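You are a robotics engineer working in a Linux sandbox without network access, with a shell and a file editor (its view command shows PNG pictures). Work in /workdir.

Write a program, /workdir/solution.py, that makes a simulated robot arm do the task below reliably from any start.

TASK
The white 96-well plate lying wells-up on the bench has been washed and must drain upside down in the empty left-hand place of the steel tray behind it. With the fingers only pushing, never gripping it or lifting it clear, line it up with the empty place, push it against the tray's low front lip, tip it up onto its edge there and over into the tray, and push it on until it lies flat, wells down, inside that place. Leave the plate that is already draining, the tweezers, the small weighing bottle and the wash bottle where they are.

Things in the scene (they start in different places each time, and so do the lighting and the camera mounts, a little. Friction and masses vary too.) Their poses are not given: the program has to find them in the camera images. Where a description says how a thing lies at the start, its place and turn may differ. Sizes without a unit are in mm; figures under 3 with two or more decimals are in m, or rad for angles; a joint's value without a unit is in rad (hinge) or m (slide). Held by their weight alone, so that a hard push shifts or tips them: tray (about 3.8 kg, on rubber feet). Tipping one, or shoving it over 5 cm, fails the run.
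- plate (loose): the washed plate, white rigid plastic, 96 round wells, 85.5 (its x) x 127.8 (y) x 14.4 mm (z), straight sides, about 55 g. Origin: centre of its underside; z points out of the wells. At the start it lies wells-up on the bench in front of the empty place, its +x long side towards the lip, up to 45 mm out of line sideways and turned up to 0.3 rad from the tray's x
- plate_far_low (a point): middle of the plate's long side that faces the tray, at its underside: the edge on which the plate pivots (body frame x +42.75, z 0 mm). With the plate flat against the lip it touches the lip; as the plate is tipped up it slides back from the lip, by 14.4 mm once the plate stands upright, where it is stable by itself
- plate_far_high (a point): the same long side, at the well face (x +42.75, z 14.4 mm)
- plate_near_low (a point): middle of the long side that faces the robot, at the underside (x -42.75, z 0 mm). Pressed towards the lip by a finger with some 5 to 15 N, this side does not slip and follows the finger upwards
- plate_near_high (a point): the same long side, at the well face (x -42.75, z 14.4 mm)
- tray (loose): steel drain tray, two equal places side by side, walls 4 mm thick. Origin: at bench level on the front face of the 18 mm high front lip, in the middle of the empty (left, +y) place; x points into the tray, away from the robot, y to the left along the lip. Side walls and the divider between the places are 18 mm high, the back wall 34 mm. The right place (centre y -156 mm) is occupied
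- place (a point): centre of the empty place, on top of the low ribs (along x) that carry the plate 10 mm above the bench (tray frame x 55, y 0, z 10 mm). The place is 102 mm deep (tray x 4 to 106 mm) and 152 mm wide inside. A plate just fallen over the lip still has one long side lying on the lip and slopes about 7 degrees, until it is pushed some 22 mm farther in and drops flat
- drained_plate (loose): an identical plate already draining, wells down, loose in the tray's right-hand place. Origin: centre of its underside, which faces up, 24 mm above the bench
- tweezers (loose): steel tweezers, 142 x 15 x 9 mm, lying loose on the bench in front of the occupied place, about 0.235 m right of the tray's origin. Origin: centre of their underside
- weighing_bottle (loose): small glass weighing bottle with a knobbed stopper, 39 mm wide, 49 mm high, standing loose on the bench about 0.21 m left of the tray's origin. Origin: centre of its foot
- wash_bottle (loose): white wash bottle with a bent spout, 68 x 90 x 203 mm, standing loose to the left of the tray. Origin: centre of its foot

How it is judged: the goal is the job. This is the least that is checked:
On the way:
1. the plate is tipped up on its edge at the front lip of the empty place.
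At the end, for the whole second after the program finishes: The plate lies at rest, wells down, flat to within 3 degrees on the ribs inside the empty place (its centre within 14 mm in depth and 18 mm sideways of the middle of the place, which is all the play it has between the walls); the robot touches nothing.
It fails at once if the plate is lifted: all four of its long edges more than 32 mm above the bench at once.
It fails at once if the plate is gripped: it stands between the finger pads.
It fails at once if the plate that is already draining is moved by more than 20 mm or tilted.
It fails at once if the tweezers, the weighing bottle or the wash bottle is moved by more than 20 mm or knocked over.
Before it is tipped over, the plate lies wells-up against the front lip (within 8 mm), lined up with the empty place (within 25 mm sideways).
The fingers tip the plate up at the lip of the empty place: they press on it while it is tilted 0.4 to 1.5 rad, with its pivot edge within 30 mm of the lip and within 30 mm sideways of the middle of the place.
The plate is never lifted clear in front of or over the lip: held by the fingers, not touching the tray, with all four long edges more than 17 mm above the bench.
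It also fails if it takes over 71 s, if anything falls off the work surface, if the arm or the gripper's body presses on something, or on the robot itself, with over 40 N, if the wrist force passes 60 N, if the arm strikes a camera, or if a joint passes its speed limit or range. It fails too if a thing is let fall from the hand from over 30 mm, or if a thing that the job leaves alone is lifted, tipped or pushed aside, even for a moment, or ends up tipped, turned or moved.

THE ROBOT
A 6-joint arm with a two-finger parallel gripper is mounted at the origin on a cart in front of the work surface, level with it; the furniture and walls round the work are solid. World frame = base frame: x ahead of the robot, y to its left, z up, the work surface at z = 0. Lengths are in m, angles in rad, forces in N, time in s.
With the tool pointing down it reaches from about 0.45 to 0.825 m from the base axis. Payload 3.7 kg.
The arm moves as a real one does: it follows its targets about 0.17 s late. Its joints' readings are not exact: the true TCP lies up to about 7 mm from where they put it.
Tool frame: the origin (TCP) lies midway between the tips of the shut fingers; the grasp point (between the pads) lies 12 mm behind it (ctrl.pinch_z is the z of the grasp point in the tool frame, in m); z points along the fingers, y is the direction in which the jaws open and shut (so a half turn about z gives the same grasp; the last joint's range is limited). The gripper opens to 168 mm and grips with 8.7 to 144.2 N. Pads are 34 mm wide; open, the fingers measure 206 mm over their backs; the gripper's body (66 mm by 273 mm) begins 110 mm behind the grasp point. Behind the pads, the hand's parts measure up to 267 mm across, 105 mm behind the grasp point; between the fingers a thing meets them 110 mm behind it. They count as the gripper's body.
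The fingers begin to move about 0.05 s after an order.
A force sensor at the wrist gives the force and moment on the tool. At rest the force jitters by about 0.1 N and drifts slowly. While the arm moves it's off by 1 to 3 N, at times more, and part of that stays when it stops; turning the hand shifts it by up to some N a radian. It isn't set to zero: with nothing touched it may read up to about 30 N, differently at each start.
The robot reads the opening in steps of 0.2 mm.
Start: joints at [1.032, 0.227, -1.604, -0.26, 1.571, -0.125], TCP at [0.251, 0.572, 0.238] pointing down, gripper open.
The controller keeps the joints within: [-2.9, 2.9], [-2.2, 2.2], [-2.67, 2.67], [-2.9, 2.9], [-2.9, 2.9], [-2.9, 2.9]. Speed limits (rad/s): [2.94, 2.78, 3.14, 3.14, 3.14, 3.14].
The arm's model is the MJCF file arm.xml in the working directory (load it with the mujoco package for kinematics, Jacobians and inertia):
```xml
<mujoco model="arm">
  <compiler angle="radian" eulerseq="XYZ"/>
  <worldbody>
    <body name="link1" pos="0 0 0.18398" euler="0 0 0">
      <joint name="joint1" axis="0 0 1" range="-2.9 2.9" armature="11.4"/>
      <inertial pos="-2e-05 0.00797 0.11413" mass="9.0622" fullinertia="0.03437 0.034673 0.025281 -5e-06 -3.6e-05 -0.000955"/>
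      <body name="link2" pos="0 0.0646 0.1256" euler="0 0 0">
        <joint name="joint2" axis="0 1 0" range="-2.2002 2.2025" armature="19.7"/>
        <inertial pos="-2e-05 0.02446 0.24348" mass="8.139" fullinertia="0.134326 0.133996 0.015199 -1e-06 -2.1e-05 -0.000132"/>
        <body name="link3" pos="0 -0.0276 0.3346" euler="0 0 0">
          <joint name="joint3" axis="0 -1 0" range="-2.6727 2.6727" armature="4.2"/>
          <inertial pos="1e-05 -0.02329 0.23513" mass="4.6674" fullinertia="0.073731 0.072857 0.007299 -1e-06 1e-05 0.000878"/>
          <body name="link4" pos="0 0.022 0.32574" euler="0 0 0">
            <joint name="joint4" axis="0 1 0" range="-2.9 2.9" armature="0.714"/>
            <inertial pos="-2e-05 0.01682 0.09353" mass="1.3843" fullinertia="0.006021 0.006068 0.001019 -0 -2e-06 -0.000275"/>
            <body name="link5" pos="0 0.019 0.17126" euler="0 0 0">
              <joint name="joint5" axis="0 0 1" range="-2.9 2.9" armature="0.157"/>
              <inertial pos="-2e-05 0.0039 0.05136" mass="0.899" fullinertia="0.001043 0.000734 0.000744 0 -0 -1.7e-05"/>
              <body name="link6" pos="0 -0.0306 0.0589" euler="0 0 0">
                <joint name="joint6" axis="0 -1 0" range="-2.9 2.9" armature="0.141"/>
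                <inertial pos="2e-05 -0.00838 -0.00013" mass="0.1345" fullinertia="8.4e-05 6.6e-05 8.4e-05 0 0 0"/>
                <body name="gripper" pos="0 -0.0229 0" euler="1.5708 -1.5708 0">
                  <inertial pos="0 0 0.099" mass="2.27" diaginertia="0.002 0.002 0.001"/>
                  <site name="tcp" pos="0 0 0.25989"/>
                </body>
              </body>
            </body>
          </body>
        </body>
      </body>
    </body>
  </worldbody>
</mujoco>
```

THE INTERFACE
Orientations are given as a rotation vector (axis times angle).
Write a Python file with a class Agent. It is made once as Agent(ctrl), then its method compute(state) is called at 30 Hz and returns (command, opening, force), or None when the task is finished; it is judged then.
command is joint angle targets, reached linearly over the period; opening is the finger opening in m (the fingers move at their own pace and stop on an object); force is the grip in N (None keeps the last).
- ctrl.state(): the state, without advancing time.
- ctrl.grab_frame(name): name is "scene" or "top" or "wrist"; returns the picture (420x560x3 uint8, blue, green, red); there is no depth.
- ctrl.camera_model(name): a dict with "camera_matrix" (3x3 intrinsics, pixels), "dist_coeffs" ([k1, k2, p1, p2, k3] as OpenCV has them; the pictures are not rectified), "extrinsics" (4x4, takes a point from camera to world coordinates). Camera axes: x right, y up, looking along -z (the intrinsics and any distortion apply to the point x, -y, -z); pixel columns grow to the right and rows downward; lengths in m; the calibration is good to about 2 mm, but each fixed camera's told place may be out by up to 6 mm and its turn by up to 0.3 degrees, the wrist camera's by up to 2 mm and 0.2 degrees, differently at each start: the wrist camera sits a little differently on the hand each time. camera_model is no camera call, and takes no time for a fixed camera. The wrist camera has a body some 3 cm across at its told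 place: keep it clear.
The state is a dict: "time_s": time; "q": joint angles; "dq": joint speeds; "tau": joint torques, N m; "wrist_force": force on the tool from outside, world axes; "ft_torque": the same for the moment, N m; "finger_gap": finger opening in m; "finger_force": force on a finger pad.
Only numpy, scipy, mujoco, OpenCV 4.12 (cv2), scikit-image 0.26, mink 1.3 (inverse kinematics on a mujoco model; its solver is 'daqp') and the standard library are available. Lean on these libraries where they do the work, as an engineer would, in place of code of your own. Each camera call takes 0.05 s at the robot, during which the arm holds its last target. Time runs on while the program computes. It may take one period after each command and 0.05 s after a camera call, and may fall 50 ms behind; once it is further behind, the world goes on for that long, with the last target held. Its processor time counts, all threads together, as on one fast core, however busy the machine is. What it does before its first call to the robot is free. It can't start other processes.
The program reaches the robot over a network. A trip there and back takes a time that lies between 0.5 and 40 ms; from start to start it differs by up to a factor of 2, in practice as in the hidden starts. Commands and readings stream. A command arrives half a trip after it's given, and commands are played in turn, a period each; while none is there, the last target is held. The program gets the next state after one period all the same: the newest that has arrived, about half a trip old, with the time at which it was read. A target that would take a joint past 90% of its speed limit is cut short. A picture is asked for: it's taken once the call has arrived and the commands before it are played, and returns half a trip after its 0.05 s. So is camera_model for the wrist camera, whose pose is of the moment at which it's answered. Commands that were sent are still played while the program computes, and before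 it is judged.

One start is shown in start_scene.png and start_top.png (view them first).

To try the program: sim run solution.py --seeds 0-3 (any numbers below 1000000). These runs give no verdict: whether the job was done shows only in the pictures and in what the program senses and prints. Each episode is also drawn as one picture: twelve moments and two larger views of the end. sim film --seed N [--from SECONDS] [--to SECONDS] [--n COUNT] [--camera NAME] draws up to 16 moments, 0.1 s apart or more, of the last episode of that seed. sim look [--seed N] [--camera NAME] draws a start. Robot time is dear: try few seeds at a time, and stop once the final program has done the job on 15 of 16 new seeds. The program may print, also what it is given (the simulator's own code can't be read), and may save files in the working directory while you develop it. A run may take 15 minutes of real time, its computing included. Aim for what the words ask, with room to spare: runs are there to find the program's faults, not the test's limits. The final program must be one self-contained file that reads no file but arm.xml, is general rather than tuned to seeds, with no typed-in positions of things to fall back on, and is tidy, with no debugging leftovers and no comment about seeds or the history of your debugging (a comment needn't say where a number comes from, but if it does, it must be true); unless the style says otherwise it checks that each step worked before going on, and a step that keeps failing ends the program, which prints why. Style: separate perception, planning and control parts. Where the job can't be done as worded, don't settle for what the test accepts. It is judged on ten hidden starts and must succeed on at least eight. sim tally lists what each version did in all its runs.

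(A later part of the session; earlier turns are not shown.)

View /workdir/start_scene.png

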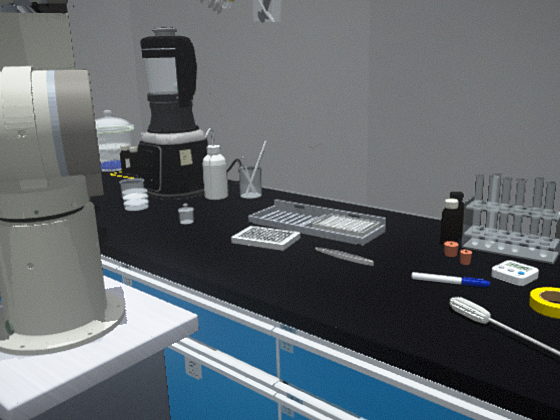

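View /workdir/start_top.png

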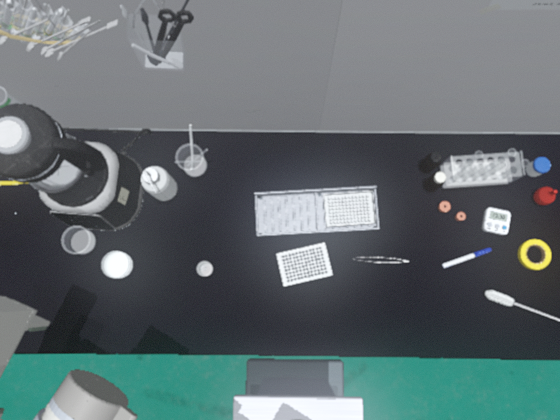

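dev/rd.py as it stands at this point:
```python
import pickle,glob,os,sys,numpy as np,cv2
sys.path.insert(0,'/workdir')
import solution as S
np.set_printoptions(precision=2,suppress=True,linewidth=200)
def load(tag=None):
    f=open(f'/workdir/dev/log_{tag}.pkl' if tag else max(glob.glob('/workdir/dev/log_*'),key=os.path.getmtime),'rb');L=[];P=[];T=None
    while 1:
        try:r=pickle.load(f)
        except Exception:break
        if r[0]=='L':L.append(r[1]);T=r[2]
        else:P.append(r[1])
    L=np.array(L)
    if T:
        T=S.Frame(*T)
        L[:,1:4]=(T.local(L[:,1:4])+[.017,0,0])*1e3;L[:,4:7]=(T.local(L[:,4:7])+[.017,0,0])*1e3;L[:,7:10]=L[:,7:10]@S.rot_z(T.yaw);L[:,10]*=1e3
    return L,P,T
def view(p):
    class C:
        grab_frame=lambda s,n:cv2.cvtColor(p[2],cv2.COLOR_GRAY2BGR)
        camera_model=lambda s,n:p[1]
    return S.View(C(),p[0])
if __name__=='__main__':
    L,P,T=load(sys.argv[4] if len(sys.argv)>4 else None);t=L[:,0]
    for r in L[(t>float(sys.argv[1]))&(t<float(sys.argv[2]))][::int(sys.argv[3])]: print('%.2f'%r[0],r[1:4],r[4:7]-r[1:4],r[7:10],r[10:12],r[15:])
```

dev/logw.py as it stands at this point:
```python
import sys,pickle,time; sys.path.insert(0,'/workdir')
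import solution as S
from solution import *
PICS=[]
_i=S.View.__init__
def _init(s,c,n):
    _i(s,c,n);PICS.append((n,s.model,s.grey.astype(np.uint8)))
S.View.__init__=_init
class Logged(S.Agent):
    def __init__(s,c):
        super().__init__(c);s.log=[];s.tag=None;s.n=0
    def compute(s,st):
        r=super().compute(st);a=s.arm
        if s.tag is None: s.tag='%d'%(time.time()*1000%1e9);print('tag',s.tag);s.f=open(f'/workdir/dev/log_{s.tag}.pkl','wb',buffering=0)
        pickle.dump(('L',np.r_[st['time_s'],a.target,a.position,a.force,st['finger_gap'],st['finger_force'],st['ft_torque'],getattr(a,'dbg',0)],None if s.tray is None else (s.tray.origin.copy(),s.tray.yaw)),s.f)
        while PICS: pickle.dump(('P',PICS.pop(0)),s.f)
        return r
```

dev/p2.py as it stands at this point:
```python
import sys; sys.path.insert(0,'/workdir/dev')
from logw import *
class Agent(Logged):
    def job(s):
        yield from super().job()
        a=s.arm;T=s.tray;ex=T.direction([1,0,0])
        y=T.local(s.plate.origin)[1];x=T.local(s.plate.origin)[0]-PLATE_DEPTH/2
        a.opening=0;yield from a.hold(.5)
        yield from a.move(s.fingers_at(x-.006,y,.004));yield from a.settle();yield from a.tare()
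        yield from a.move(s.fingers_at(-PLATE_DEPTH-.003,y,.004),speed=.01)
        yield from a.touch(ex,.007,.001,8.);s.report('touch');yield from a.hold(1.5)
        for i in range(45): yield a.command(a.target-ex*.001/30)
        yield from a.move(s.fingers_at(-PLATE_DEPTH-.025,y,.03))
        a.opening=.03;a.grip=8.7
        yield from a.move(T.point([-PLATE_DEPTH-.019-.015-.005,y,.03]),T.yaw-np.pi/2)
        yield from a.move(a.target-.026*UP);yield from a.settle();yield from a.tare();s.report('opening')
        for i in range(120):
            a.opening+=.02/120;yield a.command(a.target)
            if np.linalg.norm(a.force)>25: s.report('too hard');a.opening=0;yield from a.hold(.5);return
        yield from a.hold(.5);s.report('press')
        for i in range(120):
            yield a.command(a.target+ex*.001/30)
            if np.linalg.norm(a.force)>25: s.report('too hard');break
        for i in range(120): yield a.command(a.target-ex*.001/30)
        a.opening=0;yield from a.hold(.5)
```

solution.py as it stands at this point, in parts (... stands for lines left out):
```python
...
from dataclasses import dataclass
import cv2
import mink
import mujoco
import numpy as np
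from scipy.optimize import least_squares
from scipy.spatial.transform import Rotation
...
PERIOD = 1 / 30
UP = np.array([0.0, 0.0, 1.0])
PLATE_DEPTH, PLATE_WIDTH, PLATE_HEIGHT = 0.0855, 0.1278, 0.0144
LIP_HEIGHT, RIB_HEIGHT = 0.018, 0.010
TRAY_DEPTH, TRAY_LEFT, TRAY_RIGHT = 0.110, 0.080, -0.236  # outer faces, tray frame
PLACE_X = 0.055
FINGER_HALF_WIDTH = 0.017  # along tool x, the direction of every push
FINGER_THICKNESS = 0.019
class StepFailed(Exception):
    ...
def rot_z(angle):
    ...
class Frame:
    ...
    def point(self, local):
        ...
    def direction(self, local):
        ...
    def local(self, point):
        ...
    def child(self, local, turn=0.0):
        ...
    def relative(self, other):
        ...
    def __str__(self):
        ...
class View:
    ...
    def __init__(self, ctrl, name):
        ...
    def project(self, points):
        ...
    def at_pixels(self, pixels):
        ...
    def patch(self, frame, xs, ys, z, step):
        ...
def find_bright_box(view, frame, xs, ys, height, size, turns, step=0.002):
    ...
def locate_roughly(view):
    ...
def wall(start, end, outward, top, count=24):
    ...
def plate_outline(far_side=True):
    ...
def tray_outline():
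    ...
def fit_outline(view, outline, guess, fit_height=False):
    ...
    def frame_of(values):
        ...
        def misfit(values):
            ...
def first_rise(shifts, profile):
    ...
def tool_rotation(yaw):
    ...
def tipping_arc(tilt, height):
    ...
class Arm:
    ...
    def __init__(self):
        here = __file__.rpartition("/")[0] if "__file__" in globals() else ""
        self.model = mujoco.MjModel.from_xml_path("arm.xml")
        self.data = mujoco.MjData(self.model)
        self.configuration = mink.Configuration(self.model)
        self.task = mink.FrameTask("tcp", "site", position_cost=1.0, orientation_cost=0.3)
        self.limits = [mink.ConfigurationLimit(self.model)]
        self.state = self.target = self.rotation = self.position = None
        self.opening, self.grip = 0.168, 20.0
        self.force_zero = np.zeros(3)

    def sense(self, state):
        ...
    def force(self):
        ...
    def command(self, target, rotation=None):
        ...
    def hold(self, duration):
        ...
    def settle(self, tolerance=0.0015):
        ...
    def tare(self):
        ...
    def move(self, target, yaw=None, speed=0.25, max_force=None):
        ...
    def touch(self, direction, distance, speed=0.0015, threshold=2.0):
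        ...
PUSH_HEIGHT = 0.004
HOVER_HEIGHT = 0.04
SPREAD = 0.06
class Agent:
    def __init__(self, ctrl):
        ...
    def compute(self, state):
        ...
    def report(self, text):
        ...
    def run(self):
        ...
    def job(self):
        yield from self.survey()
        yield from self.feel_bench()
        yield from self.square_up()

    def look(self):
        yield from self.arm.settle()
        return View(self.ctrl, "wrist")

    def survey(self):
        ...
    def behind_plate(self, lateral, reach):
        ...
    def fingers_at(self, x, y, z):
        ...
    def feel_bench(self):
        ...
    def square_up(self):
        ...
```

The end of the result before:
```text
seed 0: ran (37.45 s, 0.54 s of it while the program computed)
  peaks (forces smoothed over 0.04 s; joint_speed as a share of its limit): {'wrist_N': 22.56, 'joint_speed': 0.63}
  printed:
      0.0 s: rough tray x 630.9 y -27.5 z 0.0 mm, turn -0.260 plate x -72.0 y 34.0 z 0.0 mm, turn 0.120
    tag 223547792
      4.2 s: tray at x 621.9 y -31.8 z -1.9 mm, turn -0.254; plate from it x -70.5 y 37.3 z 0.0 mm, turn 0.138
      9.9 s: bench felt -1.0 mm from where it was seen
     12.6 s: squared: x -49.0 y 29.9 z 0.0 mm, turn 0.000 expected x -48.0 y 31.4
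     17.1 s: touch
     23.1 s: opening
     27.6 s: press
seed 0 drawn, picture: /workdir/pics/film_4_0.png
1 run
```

```bash
cd /workdir; python3 dev/rd.py 16 20 2; echo; python3 dev/rd.py 23 37 5
```

```text
16.02 [-87.57  29.94   4.  ] [-0.22 -0.    0.01] [-0.55 -0.17  0.12] [0.39 0.28] [0.]
16.08 [-87.5   29.94   4.  ] [-0.22 -0.    0.01] [-0.39 -0.38  0.06] [0.39 0.29] [0.]
16.15 [-87.43  29.94   4.  ] [-0.22 -0.    0.01] [-0.54 -0.24  0.06] [0.39 0.3 ] [0.]
16.22 [-87.37  29.94   4.  ] [-0.22 -0.    0.01] [-0.58 -0.2   0.32] [0.39 0.3 ] [0.]
16.28 [-87.3   29.94   4.  ] [-0.22 -0.01  0.01] [-0.85 -0.15  0.11] [0.39 0.34] [0.]
16.35 [-87.23  29.94   4.  ] [-0.24 -0.01 -0.  ] [-1.1  -0.22  0.77] [0.39 0.56] [0.]
16.42 [-87.17  29.94   4.  ] [-0.27 -0.01 -0.02] [-1.38 -0.65  0.97] [0.39 0.74] [0.]
16.48 [-87.1   29.94   4.  ] [-0.29 -0.01 -0.04] [-1.79 -0.53  1.21] [0.39 0.99] [0.]
16.55 [-87.03  29.94   4.  ] [-0.32 -0.01 -0.06] [-2.67 -0.28  1.8 ] [0.39 1.29] [0.]
16.62 [-86.97  29.94   4.  ] [-0.35 -0.01 -0.07] [-3.33 -0.71  2.59] [0.39 1.68] [0.]
16.68 [-86.9   29.94   4.  ] [-0.38 -0.01 -0.08] [-4.09 -0.63  2.52] [0.39 1.97] [0.]
16.75 [-86.83  29.94   4.  ] [-0.4  -0.02 -0.1 ] [-5.19 -0.78  3.7 ] [0.39 2.47] [0.]
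16.82 [-86.77  29.94   4.  ] [-0.43 -0.02 -0.11] [-5.6  -0.95  4.18] [0.39 2.88] [0.]
16.88 [-86.7   29.94   4.  ] [-0.47 -0.02 -0.14] [-5.8  -1.01  4.36] [0.39 3.03] [0.]
16.95 [-86.63  29.94   4.  ] [-0.51 -0.02 -0.16] [-6.07 -1.21  4.38] [0.39 3.18] [0.]
17.02 [-86.57  29.94   4.  ] [-0.56 -0.01 -0.19] [-7.11 -1.16  5.2 ] [0.39 3.59] [0.]
17.08 [-86.5   29.94   4.  ] [-0.6  -0.01 -0.21] [-7.82 -1.34  6.19] [0.39 4.03] [0.]
17.15 [-86.5   29.94   4.  ] [-0.58 -0.02 -0.23] [-8.6  -1.71  6.28] [0.39 4.24] [0.]
17.22 [-86.5   29.94   4.  ] [-0.56 -0.01 -0.25] [-8.74 -1.5   6.49] [0.39 4.46] [0.]
17.28 [-86.5   29.94   4.  ] [-0.54 -0.02 -0.28] [-8.69 -1.31  6.42] [0.39 4.4 ] [0.]
17.35 [-86.5   29.94   4.  ] [-0.53 -0.02 -0.29] [-9.54 -1.67  7.42] [0.39 4.85] [0.]
17.42 [-86.5   29.94   4.  ] [-0.53 -0.01 -0.29] [-9.71 -1.77  7.44] [0.39 4.89] [0.]
17.48 [-86.5   29.94   4.  ] [-0.53 -0.01 -0.29] [-9.81 -1.69  7.46] [0.39 4.91] [0.]
17.55 [-86.5   29.94   4.  ] [-0.53 -0.01 -0.29] [-9.62 -1.63  7.61] [0.39 4.92] [0.]
17.62 [-86.5   29.94   4.  ] [-0.53 -0.01 -0.29] [-9.72 -1.77  7.58] [0.39 4.92] [0.]
17.68 [-86.5   29.94   4.  ] [-0.53 -0.01 -0.29] [-10.    -1.68   7.69] [0.39 4.93] [0.]
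17.75 [-86.5   29.94   4.  ] [-0.53 -0.01 -0.29] [-9.77 -1.71  7.59] [0.39 4.93] [0.]
17.82 [-86.5   29.94   4.  ] [-0.53 -0.01 -0.29] [-9.94 -1.87  7.79] [0.39 4.93] [0.]
17.88 [-86.5   29.94   4.  ] [-0.53 -0.01 -0.29] [-9.9  -1.78  7.65] [0.39 4.93] [0.]
17.95 [-86.5   29.94   4.  ] [-0.53 -0.01 -0.29] [-9.87 -1.69  7.63] [0.39 4.93] [0.]
18.02 [-86.5   29.94   4.  ] [-0.53 -0.01 -0.29] [-10.03  -1.75   7.48] [0.39 4.93] [0.]
18.08 [-86.5   29.94   4.  ] [-0.53 -0.01 -0.29] [-9.69 -1.77  7.46] [0.39 4.93] [0.]
18.15 [-86.5   29.94   4.  ] [-0.53 -0.01 -0.29] [-9.61 -1.76  7.77] [0.39 4.93] [0.]
18.22 [-86.5   29.94   4.  ] [-0.53 -0.02 -0.29] [-9.64 -1.75  7.7 ] [0.39 4.93] [0.]
18.28 [-86.5   29.94   4.  ] [-0.53 -0.01 -0.29] [-9.61 -1.63  7.5 ] [0.39 4.92] [0.]
18.35 [-86.5   29.94   4.  ] [-0.53 -0.01 -0.29] [-9.76 -1.77  7.53] [0.39 4.93] [0.]
18.42 [-86.5   29.94   4.  ] [-0.53 -0.01 -0.29] [-9.74 -1.73  7.54] [0.39 4.93] [0.]
18.48 [-86.5   29.94   4.  ] [-0.53 -0.01 -0.29] [-9.82 -1.83  7.58] [0.39 4.93] [0.]
18.55 [-86.5   29.94   4.  ] [-0.53 -0.01 -0.29] [-9.69 -1.63  7.67] [0.39 4.93] [0.]
18.62 [-86.53  29.94   4.  ] [-0.5  -0.02 -0.29] [-9.89 -1.88  7.85] [0.39 4.93] [0.]
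18.68 [-86.6   29.94   4.  ] [-0.43 -0.01 -0.29] [-9.89 -1.7   7.79] [0.39 4.93] [0.]
18.75 [-86.67  29.94   4.  ] [-0.36 -0.01 -0.29] [-9.73 -1.73  7.62] [0.39 4.93] [0.]
18.82 [-86.73  29.94   4.  ] [-0.3  -0.01 -0.29] [-9.88 -1.64  7.7 ] [0.39 4.93] [0.]
18.88 [-86.8   29.94   4.  ] [-0.23 -0.01 -0.29] [-9.6  -1.74  7.81] [0.39 4.93] [0.]
18.95 [-86.87  29.94   4.  ] [-0.17 -0.01 -0.29] [-9.75 -1.71  7.6 ] [0.39 4.93] [0.]
19.02 [-86.93  29.94   4.  ] [-0.1  -0.01 -0.29] [-9.71 -1.9   7.68] [0.39 4.92] [0.]
19.08 [-87.    29.94   4.  ] [-0.03 -0.01 -0.29] [-9.9  -1.75  7.76] [0.39 4.93] [0.]
19.15 [-87.07  29.94   4.  ] [ 0.04 -0.01 -0.29] [-9.51 -1.68  7.64] [0.39 4.93] [0.]
19.22 [-87.13  29.94   4.  ] [ 0.1  -0.01 -0.29] [-9.73 -1.59  7.6 ] [0.39 4.93] [0.]
19.28 [-87.2   29.94   4.  ] [ 0.17 -0.01 -0.29] [-9.98 -1.81  7.75] [0.39 4.93] [0.]
19.35 [-87.27  29.94   4.  ] [ 0.23 -0.01 -0.29] [-9.77 -1.72  7.67] [0.39 4.93] [0.]
19.42 [-87.33  29.94   4.  ] [ 0.3  -0.01 -0.29] [-9.72 -1.88  7.94] [0.39 4.93] [0.]
19.48 [-87.4   29.94   4.  ] [ 0.35 -0.01 -0.3 ] [-6.49 -0.85  4.05] [0.39 3.19] [0.]
19.55 [-87.47  29.94   4.  ] [ 0.41 -0.01 -0.31] [-5.17 -0.79  3.38] [0.39 2.64] [0.]
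19.62 [-87.53  29.94   4.  ] [ 0.46 -0.02 -0.31] [-3.88 -0.35  2.86] [0.39 2.07] [0.]
19.68 [-87.6   29.94   4.  ] [ 0.49 -0.03 -0.32] [-2.66 -0.73  1.88] [0.39 1.38] [0.]
19.75 [-87.67  29.94   4.  ] [ 0.42 -0.06 -0.36] [-1.14 -0.86  0.42] [0.39 0.59] [0.]
19.82 [-87.73  29.94   4.  ] [ 0.36 -0.08 -0.33] [-0.36 -0.65 -0.26] [0.39 0.25] [0.]
19.88 [-87.8   29.94   4.  ] [ 0.38 -0.08 -0.22] [-0.13 -0.19 -0.27] [0.39 0.05] [0.]
19.95 [-87.87  29.94   4.  ] [ 0.43 -0.08 -0.07] [ 0.03 -0.4   0.01] [0.39 0.  ] [0.]

23.02 [-107.5    29.94    4.  ] [0.44 0.09 0.6 ] [-0.07 -0.87  0.14] [29.91  0.  ] [0.]
23.18 [-107.5    29.94    4.  ] [0.48 0.07 0.62] [-0.1  -0.19 -0.05] [29.91  0.  ] [0.]
23.35 [-107.5    29.94    4.  ] [0.33 0.04 0.54] [ 0.15  0.08 -0.22] [30.69  0.  ] [0.]
23.52 [-107.5    29.94    4.  ] [0.2  0.02 0.34] [-0.2   0.32 -0.15] [31.46  0.  ] [0.]
23.68 [-107.5    29.94    4.  ] [ 0.06 -0.    0.09] [-0.1  -0.17  0.1 ] [32.23  0.  ] [0.]
23.85 [-107.5    29.94    4.  ] [ 0.02 -0.01  0.03] [ 0.15 -0.14 -0.25] [33.2  0. ] [0.]
24.02 [-107.5    29.94    4.  ] [ 0.01 -0.01  0.01] [-0.1  -0.11 -0.38] [33.97  0.  ] [0.]
24.18 [-107.5    29.94    4.  ] [-0.    0.03  0.01] [ 0.06 -0.23 -0.26] [34.74  0.  ] [0.]
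24.35 [-107.5    29.94    4.  ] [-0.    0.03  0.  ] [ 0.3  -0.12 -0.38] [35.51  0.  ] [0.]
24.52 [-107.5    29.94    4.  ] [-0.01  0.03 -0.  ] [ 0.1  -0.24 -0.11] [36.48  0.  ] [0.]
24.68 [-107.5    29.94    4.  ] [-0.    0.03 -0.  ] [ 0.21 -0.13 -0.23] [37.25  0.  ] [0.]
24.85 [-107.5    29.94    4.  ] [-0.01  0.03 -0.01] [-0.49 -0.35 -0.09] [38.02  0.34] [0.]
25.02 [-107.5    29.94    4.  ] [-0.22  0.04 -0.13] [-4.29 -0.66  3.43] [38.99  2.22] [0.]
25.18 [-107.5    29.94    4.  ] [-0.44  0.03 -0.25] [-8.03 -1.39  5.94] [39.76  4.15] [0.]
25.35 [-107.5    29.94    4.  ] [-0.68  0.01 -0.39] [-12.37  -1.9    9.13] [40.53  6.26] [0.]
25.52 [-107.5    29.94    4.  ] [-0.93 -0.   -0.53] [-16.74  -2.43  13.14] [41.3   8.62] [0.]
25.68 [-107.5    29.94    4.  ] [-1.05 -0.01 -0.61] [-17.28  -2.39  13.63] [41.69  8.91] [0.]
25.85 [-107.5    29.94    4.  ] [-1.05 -0.01 -0.61] [-17.28  -2.6   13.87] [41.69  8.91] [0.]
26.02 [-107.5    29.94    4.  ] [-1.06 -0.01 -0.61] [-17.21  -2.52  13.86] [41.69  8.91] [0.]
26.18 [-107.5    29.94    4.  ] [-1.05 -0.01 -0.61] [-17.21  -2.43  13.92] [41.69  8.91] [0.]
26.35 [-107.5    29.94    4.  ] [-1.06 -0.01 -0.61] [-17.15  -2.51  13.95] [41.69  8.91] [0.]
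26.52 [-107.5    29.94    4.  ] [-1.05 -0.01 -0.61] [-17.42  -2.47  13.89] [41.69  8.91] [0.]
26.68 [-107.5    29.94    4.  ] [-1.06 -0.01 -0.61] [-17.36  -2.52  13.83] [41.69  8.91] [0.]
26.85 [-107.5    29.94    4.  ] [-1.05 -0.01 -0.61] [-17.5   -2.5   13.99] [41.69  8.91] [0.]
27.02 [-107.5    29.94    4.  ] [-1.06 -0.01 -0.61] [-17.04  -2.68  14.14] [41.69  8.91] [0.]
27.18 [-107.5    29.94    4.  ] [-1.06 -0.01 -0.61] [-17.19  -2.63  13.86] [41.69  8.91] [0.]
27.35 [-107.5    29.94    4.  ] [-1.06 -0.01 -0.61] [-17.08  -2.78  13.79] [41.69  8.91] [0.]
27.52 [-107.5    29.94    4.  ] [-1.06 -0.01 -0.61] [-17.23  -2.38  13.98] [41.69  8.91] [0.]
27.68 [-107.4    29.94    4.  ] [-1.16 -0.02 -0.61] [-17.2   -2.54  13.73] [41.69  8.91] [0.]
27.85 [-107.23   29.94    4.  ] [-1.32 -0.01 -0.61] [-17.43  -2.57  13.88] [41.69  8.91] [0.]
28.02 [-107.07   29.94    4.  ] [-1.49 -0.01 -0.61] [-17.38  -2.45  13.75] [41.69  8.91] [0.]
28.18 [-106.9    29.94    4.  ] [-1.78 -0.01 -0.74] [-17.82  -2.42  12.75] [41.88  9.05] [0.]
28.35 [-106.73   29.94    4.  ] [-2.14  0.   -0.98] [-17.06  -2.48  13.52] [42.27  8.86] [0.]
28.52 [-106.57   29.94    4.  ] [-2.39  0.01 -1.11] [-17.21  -2.72  12.86] [42.46  8.89] [0.]
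28.68 [-106.4    29.94    4.  ] [-2.39  0.02 -1.11] [-17.22  -3.27  13.11] [42.07  8.91] [0.]
28.85 [-106.23   29.94    4.  ] [-2.4   0.03 -1.11] [-17.05  -3.77  13.17] [41.88  8.91] [0.]
29.02 [-106.07   29.94    4.  ] [-2.4   0.03 -1.12] [-17.06  -3.21  13.56] [41.49  8.91] [0.]
29.18 [-105.9    29.94    4.  ] [-2.4   0.03 -1.12] [-17.5   -3.45  13.13] [41.11  8.91] [0.]
29.35 [-105.73   29.94    4.  ] [-2.4   0.04 -1.11] [-17.17  -3.19  13.61] [40.72  8.91] [0.]
29.52 [-105.57   29.94    4.  ] [-2.4   0.04 -1.12] [-17.46  -3.08  13.24] [40.53  8.91] [0.]
29.68 [-105.4    29.94    4.  ] [-2.4   0.04 -1.12] [-17.29  -3.22  12.91] [40.14  8.91] [0.]
29.85 [-105.23   29.94    4.  ] [-2.4   0.05 -1.12] [-17.13  -2.83  12.9 ] [39.76  8.91] [0.]
30.02 [-105.07   29.94    4.  ] [-2.4   0.05 -1.12] [-17.4   -3.04  12.97] [39.57  8.91] [0.]
30.18 [-104.9    29.94    4.  ] [-2.4   0.05 -1.12] [-17.26  -3.14  13.36] [39.18  8.91] [0.]
30.35 [-104.73   29.94    4.  ] [-2.4   0.06 -1.12] [-17.16  -2.86  12.91] [38.79  8.91] [0.]
30.52 [-104.57   29.94    4.  ] [-2.4   0.06 -1.11] [-17.    -3.06  13.2 ] [38.41  8.91] [0.]
30.68 [-104.4    29.94    4.  ] [-2.4   0.06 -1.11] [-17.28  -3.03  13.4 ] [38.21  8.91] [0.]
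30.85 [-104.23   29.94    4.  ] [-2.4   0.07 -1.12] [-17.02  -2.7   13.34] [37.83  8.91] [0.]
31.02 [-104.07   29.94    4.  ] [-2.4   0.07 -1.12] [-17.25  -2.87  13.33] [37.44  8.91] [0.]
31.18 [-103.9    29.94    4.  ] [-2.4   0.07 -1.11] [-17.27  -2.93  13.4 ] [37.06  8.91] [0.]
31.35 [-103.73   29.94    4.  ] [-2.4   0.07 -1.12] [-17.17  -2.83  13.2 ] [36.86  8.91] [0.]
31.52 [-103.57   29.94    4.  ] [-2.4   0.07 -1.12] [-17.19  -2.9   13.31] [36.48  8.91] [0.]
31.68 [-103.6    29.94    4.  ] [-2.2   0.08 -1.11] [-17.28  -2.76  13.42] [36.09  8.91] [0.]
31.85 [-103.77   29.94    4.  ] [-1.96  0.08 -1.12] [-17.41  -2.51  13.62] [35.9   8.91] [0.]
32.02 [-103.93   29.94    4.  ] [-1.79  0.08 -1.12] [-17.25  -2.86  13.61] [35.9   8.91] [0.]
32.18 [-104.1    29.94    4.  ] [-1.63  0.08 -1.12] [-17.07  -2.87  13.53] [35.9   8.91] [0.]
32.35 [-104.27   29.94    4.  ] [-1.46  0.08 -1.12] [-17.55  -2.72  13.32] [35.9   8.91] [0.]
32.52 [-104.43   29.94    4.  ] [-1.3   0.08 -1.12] [-17.29  -2.67  13.4 ] [35.9   8.91] [0.]
32.68 [-104.6    29.94    4.  ] [-1.45  0.09 -1.3 ] [-17.18  -2.24  13.77] [36.67  8.91] [0.]
32.85 [-104.77   29.94    4.  ] [-1.61  0.1  -1.49] [-17.79  -2.07  13.1 ] [37.25  8.92] [0.]
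33.02 [-104.93   29.94    4.  ] [-1.56  0.1  -1.5 ] [-17.76  -1.76  14.15] [37.44  8.91] [0.]
33.18 [-105.1    29.94    4.  ] [-1.57  0.09 -1.5 ] [-17.48  -1.3   14.32] [37.83  8.91] [0.]
33.35 [-105.27   29.94    4.  ] [-1.57  0.09 -1.51] [-17.07  -1.4   14.09] [38.21  8.91] [0.]
33.52 [-105.43   29.94    4.  ] [-1.56  0.09 -1.5 ] [-17.43  -1.25  13.79] [38.41  8.91] [0.]
33.68 [-105.6    29.94    4.  ] [-1.55  0.09 -1.5 ] [-17.36  -1.12  13.86] [38.79  8.91] [0.]
33.85 [-105.77   29.94    4.  ] [-1.55  0.09 -1.51] [-17.38  -1.21  13.88] [39.18  8.91] [0.]
34.02 [-105.93   29.94    4.  ] [-1.55  0.09 -1.5 ] [-17.65  -0.99  13.93] [39.37  8.9 ] [0.]
34.18 [-106.1    29.94    4.  ] [-1.54  0.08 -1.5 ] [-17.47  -0.75  13.77] [39.76  8.91] [0.]
34.35 [-106.27   29.94    4.  ] [-1.54  0.08 -1.5 ] [-17.03  -0.78  13.76] [40.14  8.91] [0.]
34.52 [-106.43   29.94    4.  ] [-1.53  0.08 -1.5 ] [-17.13  -0.73  13.84] [40.34  8.91] [0.]
34.68 [-106.6    29.94    4.  ] [-1.53  0.08 -1.5 ] [-17.13  -0.76  13.96] [40.72  8.9 ] [0.]
34.85 [-106.77   29.94    4.  ] [-1.52  0.07 -1.5 ] [-17.15  -0.37  13.7 ] [41.11  8.9 ] [0.]
35.02 [-106.93   29.94    4.  ] [-1.52  0.08 -1.5 ] [-17.18  -0.44  13.48] [41.49  8.9 ] [0.]
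35.18 [-107.1    29.94    4.  ] [-1.52  0.07 -1.5 ] [-17.36  -0.15  13.59] [41.69  8.9 ] [0.]
35.35 [-107.27   29.94    4.  ] [-1.51  0.07 -1.5 ] [-17.17  -0.22  13.91] [42.07  8.9 ] [0.]
35.52 [-107.43   29.94    4.  ] [-1.51  0.07 -1.5 ] [-17.24  -0.2   13.41] [42.46  8.9 ] [0.]
35.68 [-107.5    29.94    4.  ] [-1.61  0.07 -1.5 ] [-17.22  -0.28  13.23] [42.65  8.9 ] [0.]
35.85 [-107.5    29.94    4.  ] [-1.16 -0.09 -1.18] [-0.18 -0.08 -0.12] [32.62  0.  ] [0.]
36.02 [-107.5    29.94    4.  ] [-0.94 -0.34 -0.93] [-0.13 -0.4   0.08] [7.33 0.  ] [0.]
```

```bash
cd /workdir; python3 - <<'E'
s=open('solution.py').read()
s=s.replace('''        here = __file__.rpartition("/")[0] if "__file__" in globals() else ""\n''','')
s=s.replace('''        yield from self.square_up()

''','''        yield from self.square_up()
        yield from self.line_up()
        yield from self.tip_up()
        yield from self.topple()
        yield from self.push_in()

''')
s+='''        self.face_offset = self.tray.local(self.plate.origin)[0] - PLATE_DEPTH / 2 - x

    def line_up(self):
        arm = self.arm
        x, y, _ = self.tray.local(self.plate.origin)
        if abs(y) < 0.004:
            return
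        side = np.sign(y)
        stand = PLATE_WIDTH / 2 + FINGER_HALF_WIDTH
        arm.opening = 0.0
        yield from arm.move(self.tray.point([x, y, 0.03]), self.tray.yaw - side * np.pi / 2)
        yield from arm.move(self.tray.point([x, y + side * (stand + 0.007), 0.028]))
        yield from arm.move(self.tray.point([x, y + side * (stand + 0.007), 0.005]), speed=0.04)
        yield from arm.move(self.tray.point([x, side * stand, 0.005]), speed=0.025, max_force=8)
        yield from arm.settle()
        yield from arm.move(self.tray.point([x, side * (stand + 0.005), 0.03]))
        yield from arm.move(self.fingers_at(x - PLATE_DEPTH / 2 - 0.010, 0, 0.03), self.tray.yaw)
        view = yield from self.look()
        self.plate = fit_outline(view, plate_outline(False), self.tray.child([x, 0, 0]))
        self.report(f"lined up: {self.tray.relative(self.plate)}")

    def tip_up(self):
        arm = self.arm
        arm.opening = 0.0
        forward = self.tray.direction([1, 0, 0])
        y = self.tray.local(self.plate.origin)[1]
        x = self.behind_plate(y, FINGER_THICKNESS) - self.face_offset
        yield from arm.move(self.fingers_at(x - 0.005, y, PUSH_HEIGHT), speed=0.04)
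        yield from arm.move(self.fingers_at(-PLATE_DEPTH - self.face_offset - 0.0015, y, PUSH_HEIGHT), speed=0.012, max_force=8)
        yield from arm.tare()
        yield from arm.touch(forward, 0.006, threshold=7.0)
        start = arm.target
        height = self.tray.local(arm.position)[2]
        self.report(f"pressed {self.tray.local(arm.position)*1e3}")
        origin, _ = tipping_arc(0.0, height)
        tilt = depth = elapsed = 0.0
        while tilt < 1.47:
            elapsed += PERIOD
            error = 11.0 - 2 * arm.state["finger_force"]
            depth += 0.00012 * error * PERIOD
            tilt += 0.12 * min(1.0, elapsed / 1.5) * PERIOD
            point, normal = tipping_arc(tilt, height)
            arm.dbg = np.r_[tilt * 57.3, depth * 1e3]
            yield arm.command(start + self.tray.direction(point - origin + (depth + 0.00002 * error) * normal))
            if depth > 0.004:
                raise StepFailed("lost")
        yield from arm.hold(0.2)
        yield from arm.move(arm.target + 0.012 * UP, speed=0.02)
        self.report("up")
        yield from arm.move(self.fingers_at(-0.03, y, 0.1))
        view = yield from self.look()

    def topple(self):
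        arm = self.arm
        y = self.tray.local(arm.target)[1]
        yield from arm.move(self.fingers_at(-0.025, y, 0.065))
        yield from arm.move(self.fingers_at(0.015, y, 0.065), speed=0.02, max_force=8)
        yield from arm.hold(0.3)
        arm.opening = SPREAD
        yield from arm.move(self.fingers_at(-0.05, y, 0.065))
        view = yield from self.look()
        self.report("toppled")

    def push_in(self):
        arm = self.arm
        y = self.tray.local(arm.target)[1]
        yield from arm.move(self.fingers_at(-0.04, y, 0.0215), speed=0.05)
        yield from arm.move(self.fingers_at(0.011 - self.face_offset, y, 0.0215), speed=0.02, max_force=8)
        yield from arm.settle()
        yield from arm.move(self.fingers_at(0.0, y, 0.05))
        yield from arm.move(self.fingers_at(-0.02, y, 0.08))
        view = yield from self.look()
'''
s=s.replace("self.force_zero = np.zeros(3)\n","self.force_zero = np.zeros(3)\n        self.dbg = np.zeros(2)\n")
open('solution.py','w').write(s)
E
printf "import sys; sys.path.insert(0,'/workdir/dev')\nfrom logw import Logged as Agent\n" > dev/run.py
sim run dev/run.py --seeds 0
```

```text
seed 0: ran (33.77 s, 0.28 s of it while the program computed)
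  peaks (forces smoothed over 0.04 s; joint_speed as a share of its limit): {'wrist_N': 17.68, 'joint_speed': 0.69}
  printed:
      0.0 s: rough tray x 630.9 y -27.5 z 0.0 mm, turn -0.260 plate x -72.0 y 34.0 z 0.0 mm, turn 0.120
    tag 223660913
      4.0 s: tray at x 621.9 y -31.9 z -1.8 mm, turn -0.253; plate from it x -70.5 y 37.3 z 0.0 mm, turn 0.138
      9.6 s: bench felt -1.1 mm from where it was seen
     12.3 s: squared: x -49.0 y 30.0 z 0.0 mm, turn 0.000 expected x -48.0 y 31.4
     19.1 s: lined up: x -48.9 y -0.3 z 0.0 mm, turn 0.003
     22.4 s: pressed [-101.30787374   -0.28859651    3.76686331]
     31.8 s: stopped: lost
seed 0 drawn, picture: /workdir/pics/film_5_0.png
1 run
```

```bash
cd /workdir; python3 dev/rd.py 20 32 4
```

View /workdir/pics/film_5_0.png

```text
20.01 [-95.1   -0.31   4.  ] [-2.13 -0.17 -0.86] [-0.25  0.23 -0.73] [0.39 0.  ] [0. 0.]
20.14 [-93.06  -0.31   4.  ] [-2.63 -0.02  0.02] [-0.13 -0.16  0.2 ] [0.39 0.  ] [0. 0.]
20.27 [-90.11  -0.31   4.  ] [-3.36  0.14  1.2 ] [ 0.19 -0.4   0.28] [0.39 0.  ] [0. 0.]
20.41 [-87.48  -0.31   4.  ] [-3.74  0.1   1.02] [-0.34  0.26  0.2 ] [0.39 0.  ] [0. 0.]
20.54 [-86.16  -0.31   4.  ] [-2.82  0.02  0.27] [-0.47  0.06  0.73] [0.39 0.3 ] [0. 0.]
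20.68 [-86.    -0.31   4.  ] [-1.03 -0.01 -0.01] [-0.24  0.22  0.14] [0.39 0.31] [0. 0.]
20.81 [-86.    -0.31   4.  ] [-0.2  -0.01 -0.02] [-0.71  0.1   0.2 ] [0.39 0.2 ] [0. 0.]
20.94 [-85.8   -0.31   4.  ] [-0.27 -0.01  0.02] [ 0.15 -0.22 -0.23] [0.39 0.12] [0. 0.]
21.07 [-85.6   -0.31   4.  ] [-0.32  0.01  0.08] [ 0.34  0.02 -0.37] [0.39 0.12] [0. 0.]
21.21 [-85.4   -0.31   4.  ] [-0.32  0.03  0.06] [-0.36 -0.18  0.52] [0.39 0.32] [0. 0.]
21.34 [-85.2   -0.31   4.  ] [-0.33  0.04  0.03] [-0.31 -0.1   0.6 ] [0.39 0.32] [0. 0.]
21.48 [-85.    -0.31   4.  ] [-0.32 -0.    0.01] [-0.42  0.27  0.63] [0.39 0.3 ] [0. 0.]
21.61 [-84.8   -0.31   4.  ] [-0.33 -0.02  0.01] [-0.4   0.24  0.22] [0.39 0.31] [0. 0.]
21.74 [-84.6   -0.31   4.  ] [-0.33 -0.02  0.  ] [-0.37  0.03  0.36] [0.39 0.32] [0. 0.]
21.88 [-84.4   -0.31   4.  ] [-0.33 -0.01 -0.  ] [-0.23 -0.05  0.05] [0.39 0.32] [0. 0.]
22.01 [-84.2   -0.31   4.  ] [-0.33 -0.01  0.  ] [-0.3   0.29  0.52] [0.39 0.32] [0. 0.]
22.14 [-84.    -0.31   4.  ] [-0.38 -0.   -0.03] [-1.54  0.37  1.62] [0.39 1.03] [0. 0.]
22.27 [-83.8   -0.31   4.  ] [-0.54  0.01 -0.11] [-4.31  0.26  3.24] [0.39 2.23] [0. 0.]
22.41 [-83.6   -0.31   4.  ] [-0.71  0.02 -0.21] [-6.48  0.61  5.05] [0.39 3.54] [0. 0.]
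22.54 [-83.55  -0.31   4.08] [-0.74  0.03 -0.38] [-9.17 -0.08  7.66] [0.39 4.87] [0.05 0.04]
22.68 [-83.58  -0.31   4.28] [-0.71  0.03 -0.66] [-10.09  -0.31   8.05] [0.39 5.26] [0.18 0.05]
22.81 [-83.55  -0.31   4.61] [-0.75  0.03 -1.01] [-8.34  0.16  6.52] [0.39 4.24] [0.4  0.07]
22.94 [-83.48  -0.31   5.06] [-0.85  0.02 -1.5 ] [-5.16  0.61  4.31] [0.39 2.77] [0.69 0.14]
23.07 [-83.35  -0.31   5.64] [-1.01  0.03 -1.99] [-1.74  0.28 -0.29] [0.39 1.14] [1.07 0.26]
23.21 [-83.36  -0.31   6.33] [-0.98  0.02 -2.07] [-4.8   0.79 -0.85] [0.39 2.5 ] [1.53 0.38]
23.34 [-83.38  -0.31   7.13] [-0.98  0.02 -2.15] [-5.8   0.64 -0.96] [0.39 3.15] [2.07 0.46]
23.48 [-83.38  -0.31   8.06] [-1.01  0.02 -2.37] [-5.78  0.27 -0.95] [0.39 3.13] [2.69 0.53]
23.61 [-83.39  -0.31   9.1 ] [-1.07  0.01 -2.61] [-5.92  0.41 -1.31] [0.39 3.19] [3.39 0.61]
23.74 [-83.38  -0.31  10.26] [-1.12  0.01 -2.83] [-5.78  0.36 -0.98] [0.39 3.14] [4.18 0.68]
23.88 [-83.38  -0.31  11.53] [-1.15  0.01 -3.06] [-6.4   0.3  -0.33] [0.39 3.46] [5.04 0.75]
24.01 [-83.36  -0.31  12.87] [-1.2   0.01 -3.23] [-6.95  0.26 -0.87] [0.39 3.54] [5.96 0.81]
24.14 [-83.31  -0.31  14.21] [-1.25  0.   -3.29] [-6.71  0.34 -0.76] [0.39 3.63] [6.88 0.87]
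24.27 [-83.26  -0.31  15.54] [-1.31  0.   -3.29] [-6.69  0.19 -0.57] [0.39 3.76] [7.79 0.93]
24.41 [-83.18  -0.31  16.87] [-1.36  0.   -3.3 ] [-7.35  0.09 -0.21] [0.39 3.86] [8.71 0.98]
24.54 [-83.08  -0.31  18.19] [-1.42  0.01 -3.31] [-7.7   0.17 -0.15] [0.39 3.96] [9.63 1.03]
24.68 [-82.97  -0.31  19.51] [-1.47  0.01 -3.31] [-7.91  0.31  0.09] [0.39 4.06] [10.54  1.08]
24.81 [-82.84  -0.31  20.82] [-1.52  0.02 -3.32] [-8.65  0.13 -0.04] [0.39 4.16] [11.46  1.12]
24.94 [-82.69  -0.31  22.12] [-1.57  0.02 -3.32] [-8.16  0.11 -0.32] [0.39 4.27] [12.38  1.17]
25.07 [-82.52  -0.31  23.42] [-1.63  0.03 -3.32] [-8.17 -0.32  0.04] [0.39 4.37] [13.29  1.2 ]
25.21 [-82.33  -0.31  24.71] [-1.67  0.03 -3.32] [-8.51 -0.15  0.49] [0.39 4.5 ] [14.21  1.24]
25.34 [-82.13  -0.31  25.99] [-1.72  0.01 -3.33] [-9.25  0.05  0.41] [0.39 4.63] [15.13  1.27]
25.48 [-81.91  -0.31  27.27] [-1.77  0.02 -3.33] [-8.84  0.24  0.52] [0.39 4.75] [16.04  1.29]
25.61 [-81.67  -0.31  28.54] [-1.81  0.02 -3.32] [-8.95 -0.17  0.82] [0.39 4.86] [16.96  1.31]
25.74 [-81.41  -0.31  29.8 ] [-1.85  0.02 -3.32] [-9.52  0.21  1.62] [0.39 4.99] [17.88  1.33]
25.88 [-81.14  -0.31  31.05] [-1.89  0.02 -3.31] [-9.99  0.05  1.57] [0.39 5.11] [18.79  1.35]
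26.01 [-80.85  -0.31  32.3 ] [-1.93  0.03 -3.31] [-10.05  -0.27   1.9 ] [0.39 5.24] [19.71  1.36]
26.14 [-80.55  -0.31  33.54] [-1.97  0.03 -3.3 ] [-9.8  -0.23  1.37] [0.39 5.37] [20.63  1.36]
26.27 [-80.22  -0.31  34.77] [-2.01  0.03 -3.3 ] [-10.71  -0.4    1.67] [0.39 5.51] [21.54  1.36]
26.41 [-79.88  -0.31  36.  ] [-2.05  0.03 -3.29] [-10.68  -0.44   1.88] [0.39 5.65] [22.46  1.36]
26.54 [-79.53  -0.31  37.21] [-2.08  0.04 -3.28] [-10.91   0.04   2.3 ] [0.39 5.79] [23.38  1.35]
26.68 [-79.15  -0.31  38.42] [-2.12  0.04 -3.27] [-11.42  -0.05   2.41] [0.39 5.94] [24.3   1.34]
26.81 [-78.76  -0.31  39.63] [-2.15  0.04 -3.26] [-11.45  -0.57   2.67] [0.39 6.09] [25.21  1.32]
26.94 [-78.36  -0.31  40.82] [-2.18  0.05 -3.24] [-11.91   0.02   2.99] [0.39 6.24] [26.13  1.3 ]
27.07 [-77.94  -0.31  42.01] [-2.21  0.05 -3.23] [-11.63  -0.07   3.19] [0.39 6.4 ] [27.05  1.27]
27.21 [-77.5   -0.31  43.19] [-2.23  0.06 -3.2 ] [-12.47  -0.19   3.56] [0.39 6.55] [27.96  1.24]
27.34 [-77.05  -0.31  44.36] [-2.26  0.06 -3.19] [-12.21   0.21   3.81] [0.39 6.72] [28.88  1.2 ]
27.48 [-76.58  -0.31  45.52] [-2.28  0.06 -3.17] [-13.03   0.16   4.43] [0.39 6.88] [29.8   1.16]
27.61 [-76.09  -0.31  46.68] [-2.3   0.07 -3.14] [-13.04  -0.04   4.8 ] [0.39 7.05] [30.71  1.12]
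27.74 [-75.59  -0.31  47.83] [-2.32  0.07 -3.12] [-13.29  -0.37   4.78] [0.39 7.22] [31.63  1.06]
27.88 [-75.08  -0.31  48.97] [-2.33  0.08 -3.09] [-13.64  -0.44   5.3 ] [0.39 7.39] [32.55  1.  ]
28.01 [-74.55  -0.31  50.1 ] [-2.34  0.08 -3.06] [-13.81  -0.46   5.53] [0.39 7.56] [33.46  0.94]
28.14 [-74.    -0.31  51.23] [-2.35  0.09 -3.03] [-13.88   0.19   5.67] [0.39 7.74] [34.38  0.87]
28.27 [-73.43  -0.31  52.35] [-2.36  0.09 -2.99] [-14.45  -0.38   6.11] [0.39 7.92] [35.3  0.8]
28.41 [-72.85  -0.31  53.46] [-2.36  0.1  -2.95] [-14.2   -0.43   6.94] [0.39 8.08] [36.21  0.71]
28.54 [-72.26  -0.31  54.56] [-2.36  0.1  -2.91] [-14.15  -0.52   6.89] [0.39 8.26] [37.13  0.63]
28.68 [-71.64  -0.31  55.65] [-2.35  0.11 -2.86] [-14.43  -0.13   7.71] [0.39 8.44] [38.05  0.54]
28.81 [-71.02  -0.31  56.74] [-2.35  0.12 -2.81] [-14.91   0.02   8.03] [0.39 8.61] [38.96  0.44]
28.94 [-70.37  -0.31  57.82] [-2.34  0.12 -2.76] [-14.85  -0.05   8.62] [0.39 8.74] [39.88  0.34]
29.07 [-69.26  -0.31  58.55] [-1.43  0.1  -1.44] [ 1.3  -0.3   0.21] [0.39 0.  ] [40.8   0.44]
29.21 [-68.35  -0.31  59.42] [-1.22 -0.01 -1.14] [ 0.56 -0.48 -0.25] [0.39 0.  ] [41.71  0.61]
29.34 [-67.44  -0.31  60.26] [-1.46 -0.   -1.45] [ 0.42  0.11 -0.03] [0.39 0.  ] [42.63  0.79]
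29.48 [-66.51  -0.31  61.09] [-1.53  0.03 -1.44] [ 0.72  0.08 -0.51] [0.39 0.  ] [43.55  0.96]
29.61 [-65.56  -0.31  61.9 ] [-1.54  0.05 -1.35] [ 0.2   0.34 -0.79] [0.39 0.  ] [44.46  1.14]
29.74 [-64.6   -0.31  62.69] [-1.58  0.05 -1.32] [ 0.72  0.41 -0.35] [0.39 0.  ] [45.38  1.32]
29.88 [-63.63  -0.31  63.45] [-1.62  0.05 -1.3 ] [ 0.29  0.5  -0.39] [0.39 0.  ] [46.3   1.49]
30.01 [-62.65  -0.31  64.2 ] [-1.64  0.05 -1.27] [ 0.52  0.15 -0.28] [0.39 0.  ] [47.22  1.67]
30.14 [-61.66  -0.31  64.92] [-1.65  0.05 -1.22] [ 0.38 -0.03  0.26] [0.39 0.  ] [48.13  1.84]
30.27 [-60.66  -0.31  65.63] [-1.64  0.05 -1.12] [ 0.67  0.08 -0.03] [0.39 0.  ] [49.05  2.02]
30.41 [-59.64  -0.31  66.31] [-1.6   0.06 -0.96] [ 0.91 -0.06 -0.31] [0.39 0.  ] [49.97  2.2 ]
30.54 [-58.61  -0.31  66.97] [-1.55  0.06 -0.75] [ 0.62 -0.18  0.02] [0.39 0.  ] [50.88  2.37]
30.68 [-57.58  -0.31  67.61] [-1.47  0.04 -0.53] [ 0.36 -0.21  0.04] [0.39 0.  ] [51.8   2.55]
30.81 [-56.53  -0.31  68.23] [-1.6   0.01 -0.72] [0.15 0.01 0.26] [0.39 0.  ] [52.72  2.72]
30.94 [-55.48  -0.31  68.83] [-1.73  0.   -0.93] [ 0.16 -0.54  0.45] [0.39 0.  ] [53.63  2.9 ]
31.07 [-54.41  -0.31  69.41] [-1.76  0.   -0.95] [ 0.21 -0.41 -0.08] [0.39 0.  ] [54.55  3.08]
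31.21 [-53.34  -0.31  69.96] [-1.79  0.   -0.93] [ 0.46 -0.08 -0.07] [0.39 0.  ] [55.47  3.25]
31.34 [-52.25  -0.31  70.49] [-1.8  0.  -0.9] [ 0.35 -0.23  0.01] [0.39 0.  ] [56.38  3.43]
31.48 [-51.16  -0.31  71.01] [-1.82  0.   -0.87] [ 0.45  0.03 -0.03] [0.39 0.  ] [57.3  3.6]
31.61 [-50.06  -0.31  71.5 ] [-1.84  0.   -0.85] [0.33 0.05 0.03] [0.39 0.  ] [58.22  3.78]
31.74 [-48.96  -0.31  71.97] [-1.85 -0.   -0.81] [0.28 0.21 0.05] [0.39 0.  ] [59.13  3.96]
31.88 [-48.68  -0.31  73.61] [-1.03  0.   -1.97] [0.45 0.06 0.01] [0.39 0.  ] [59.36  4.  ]
```

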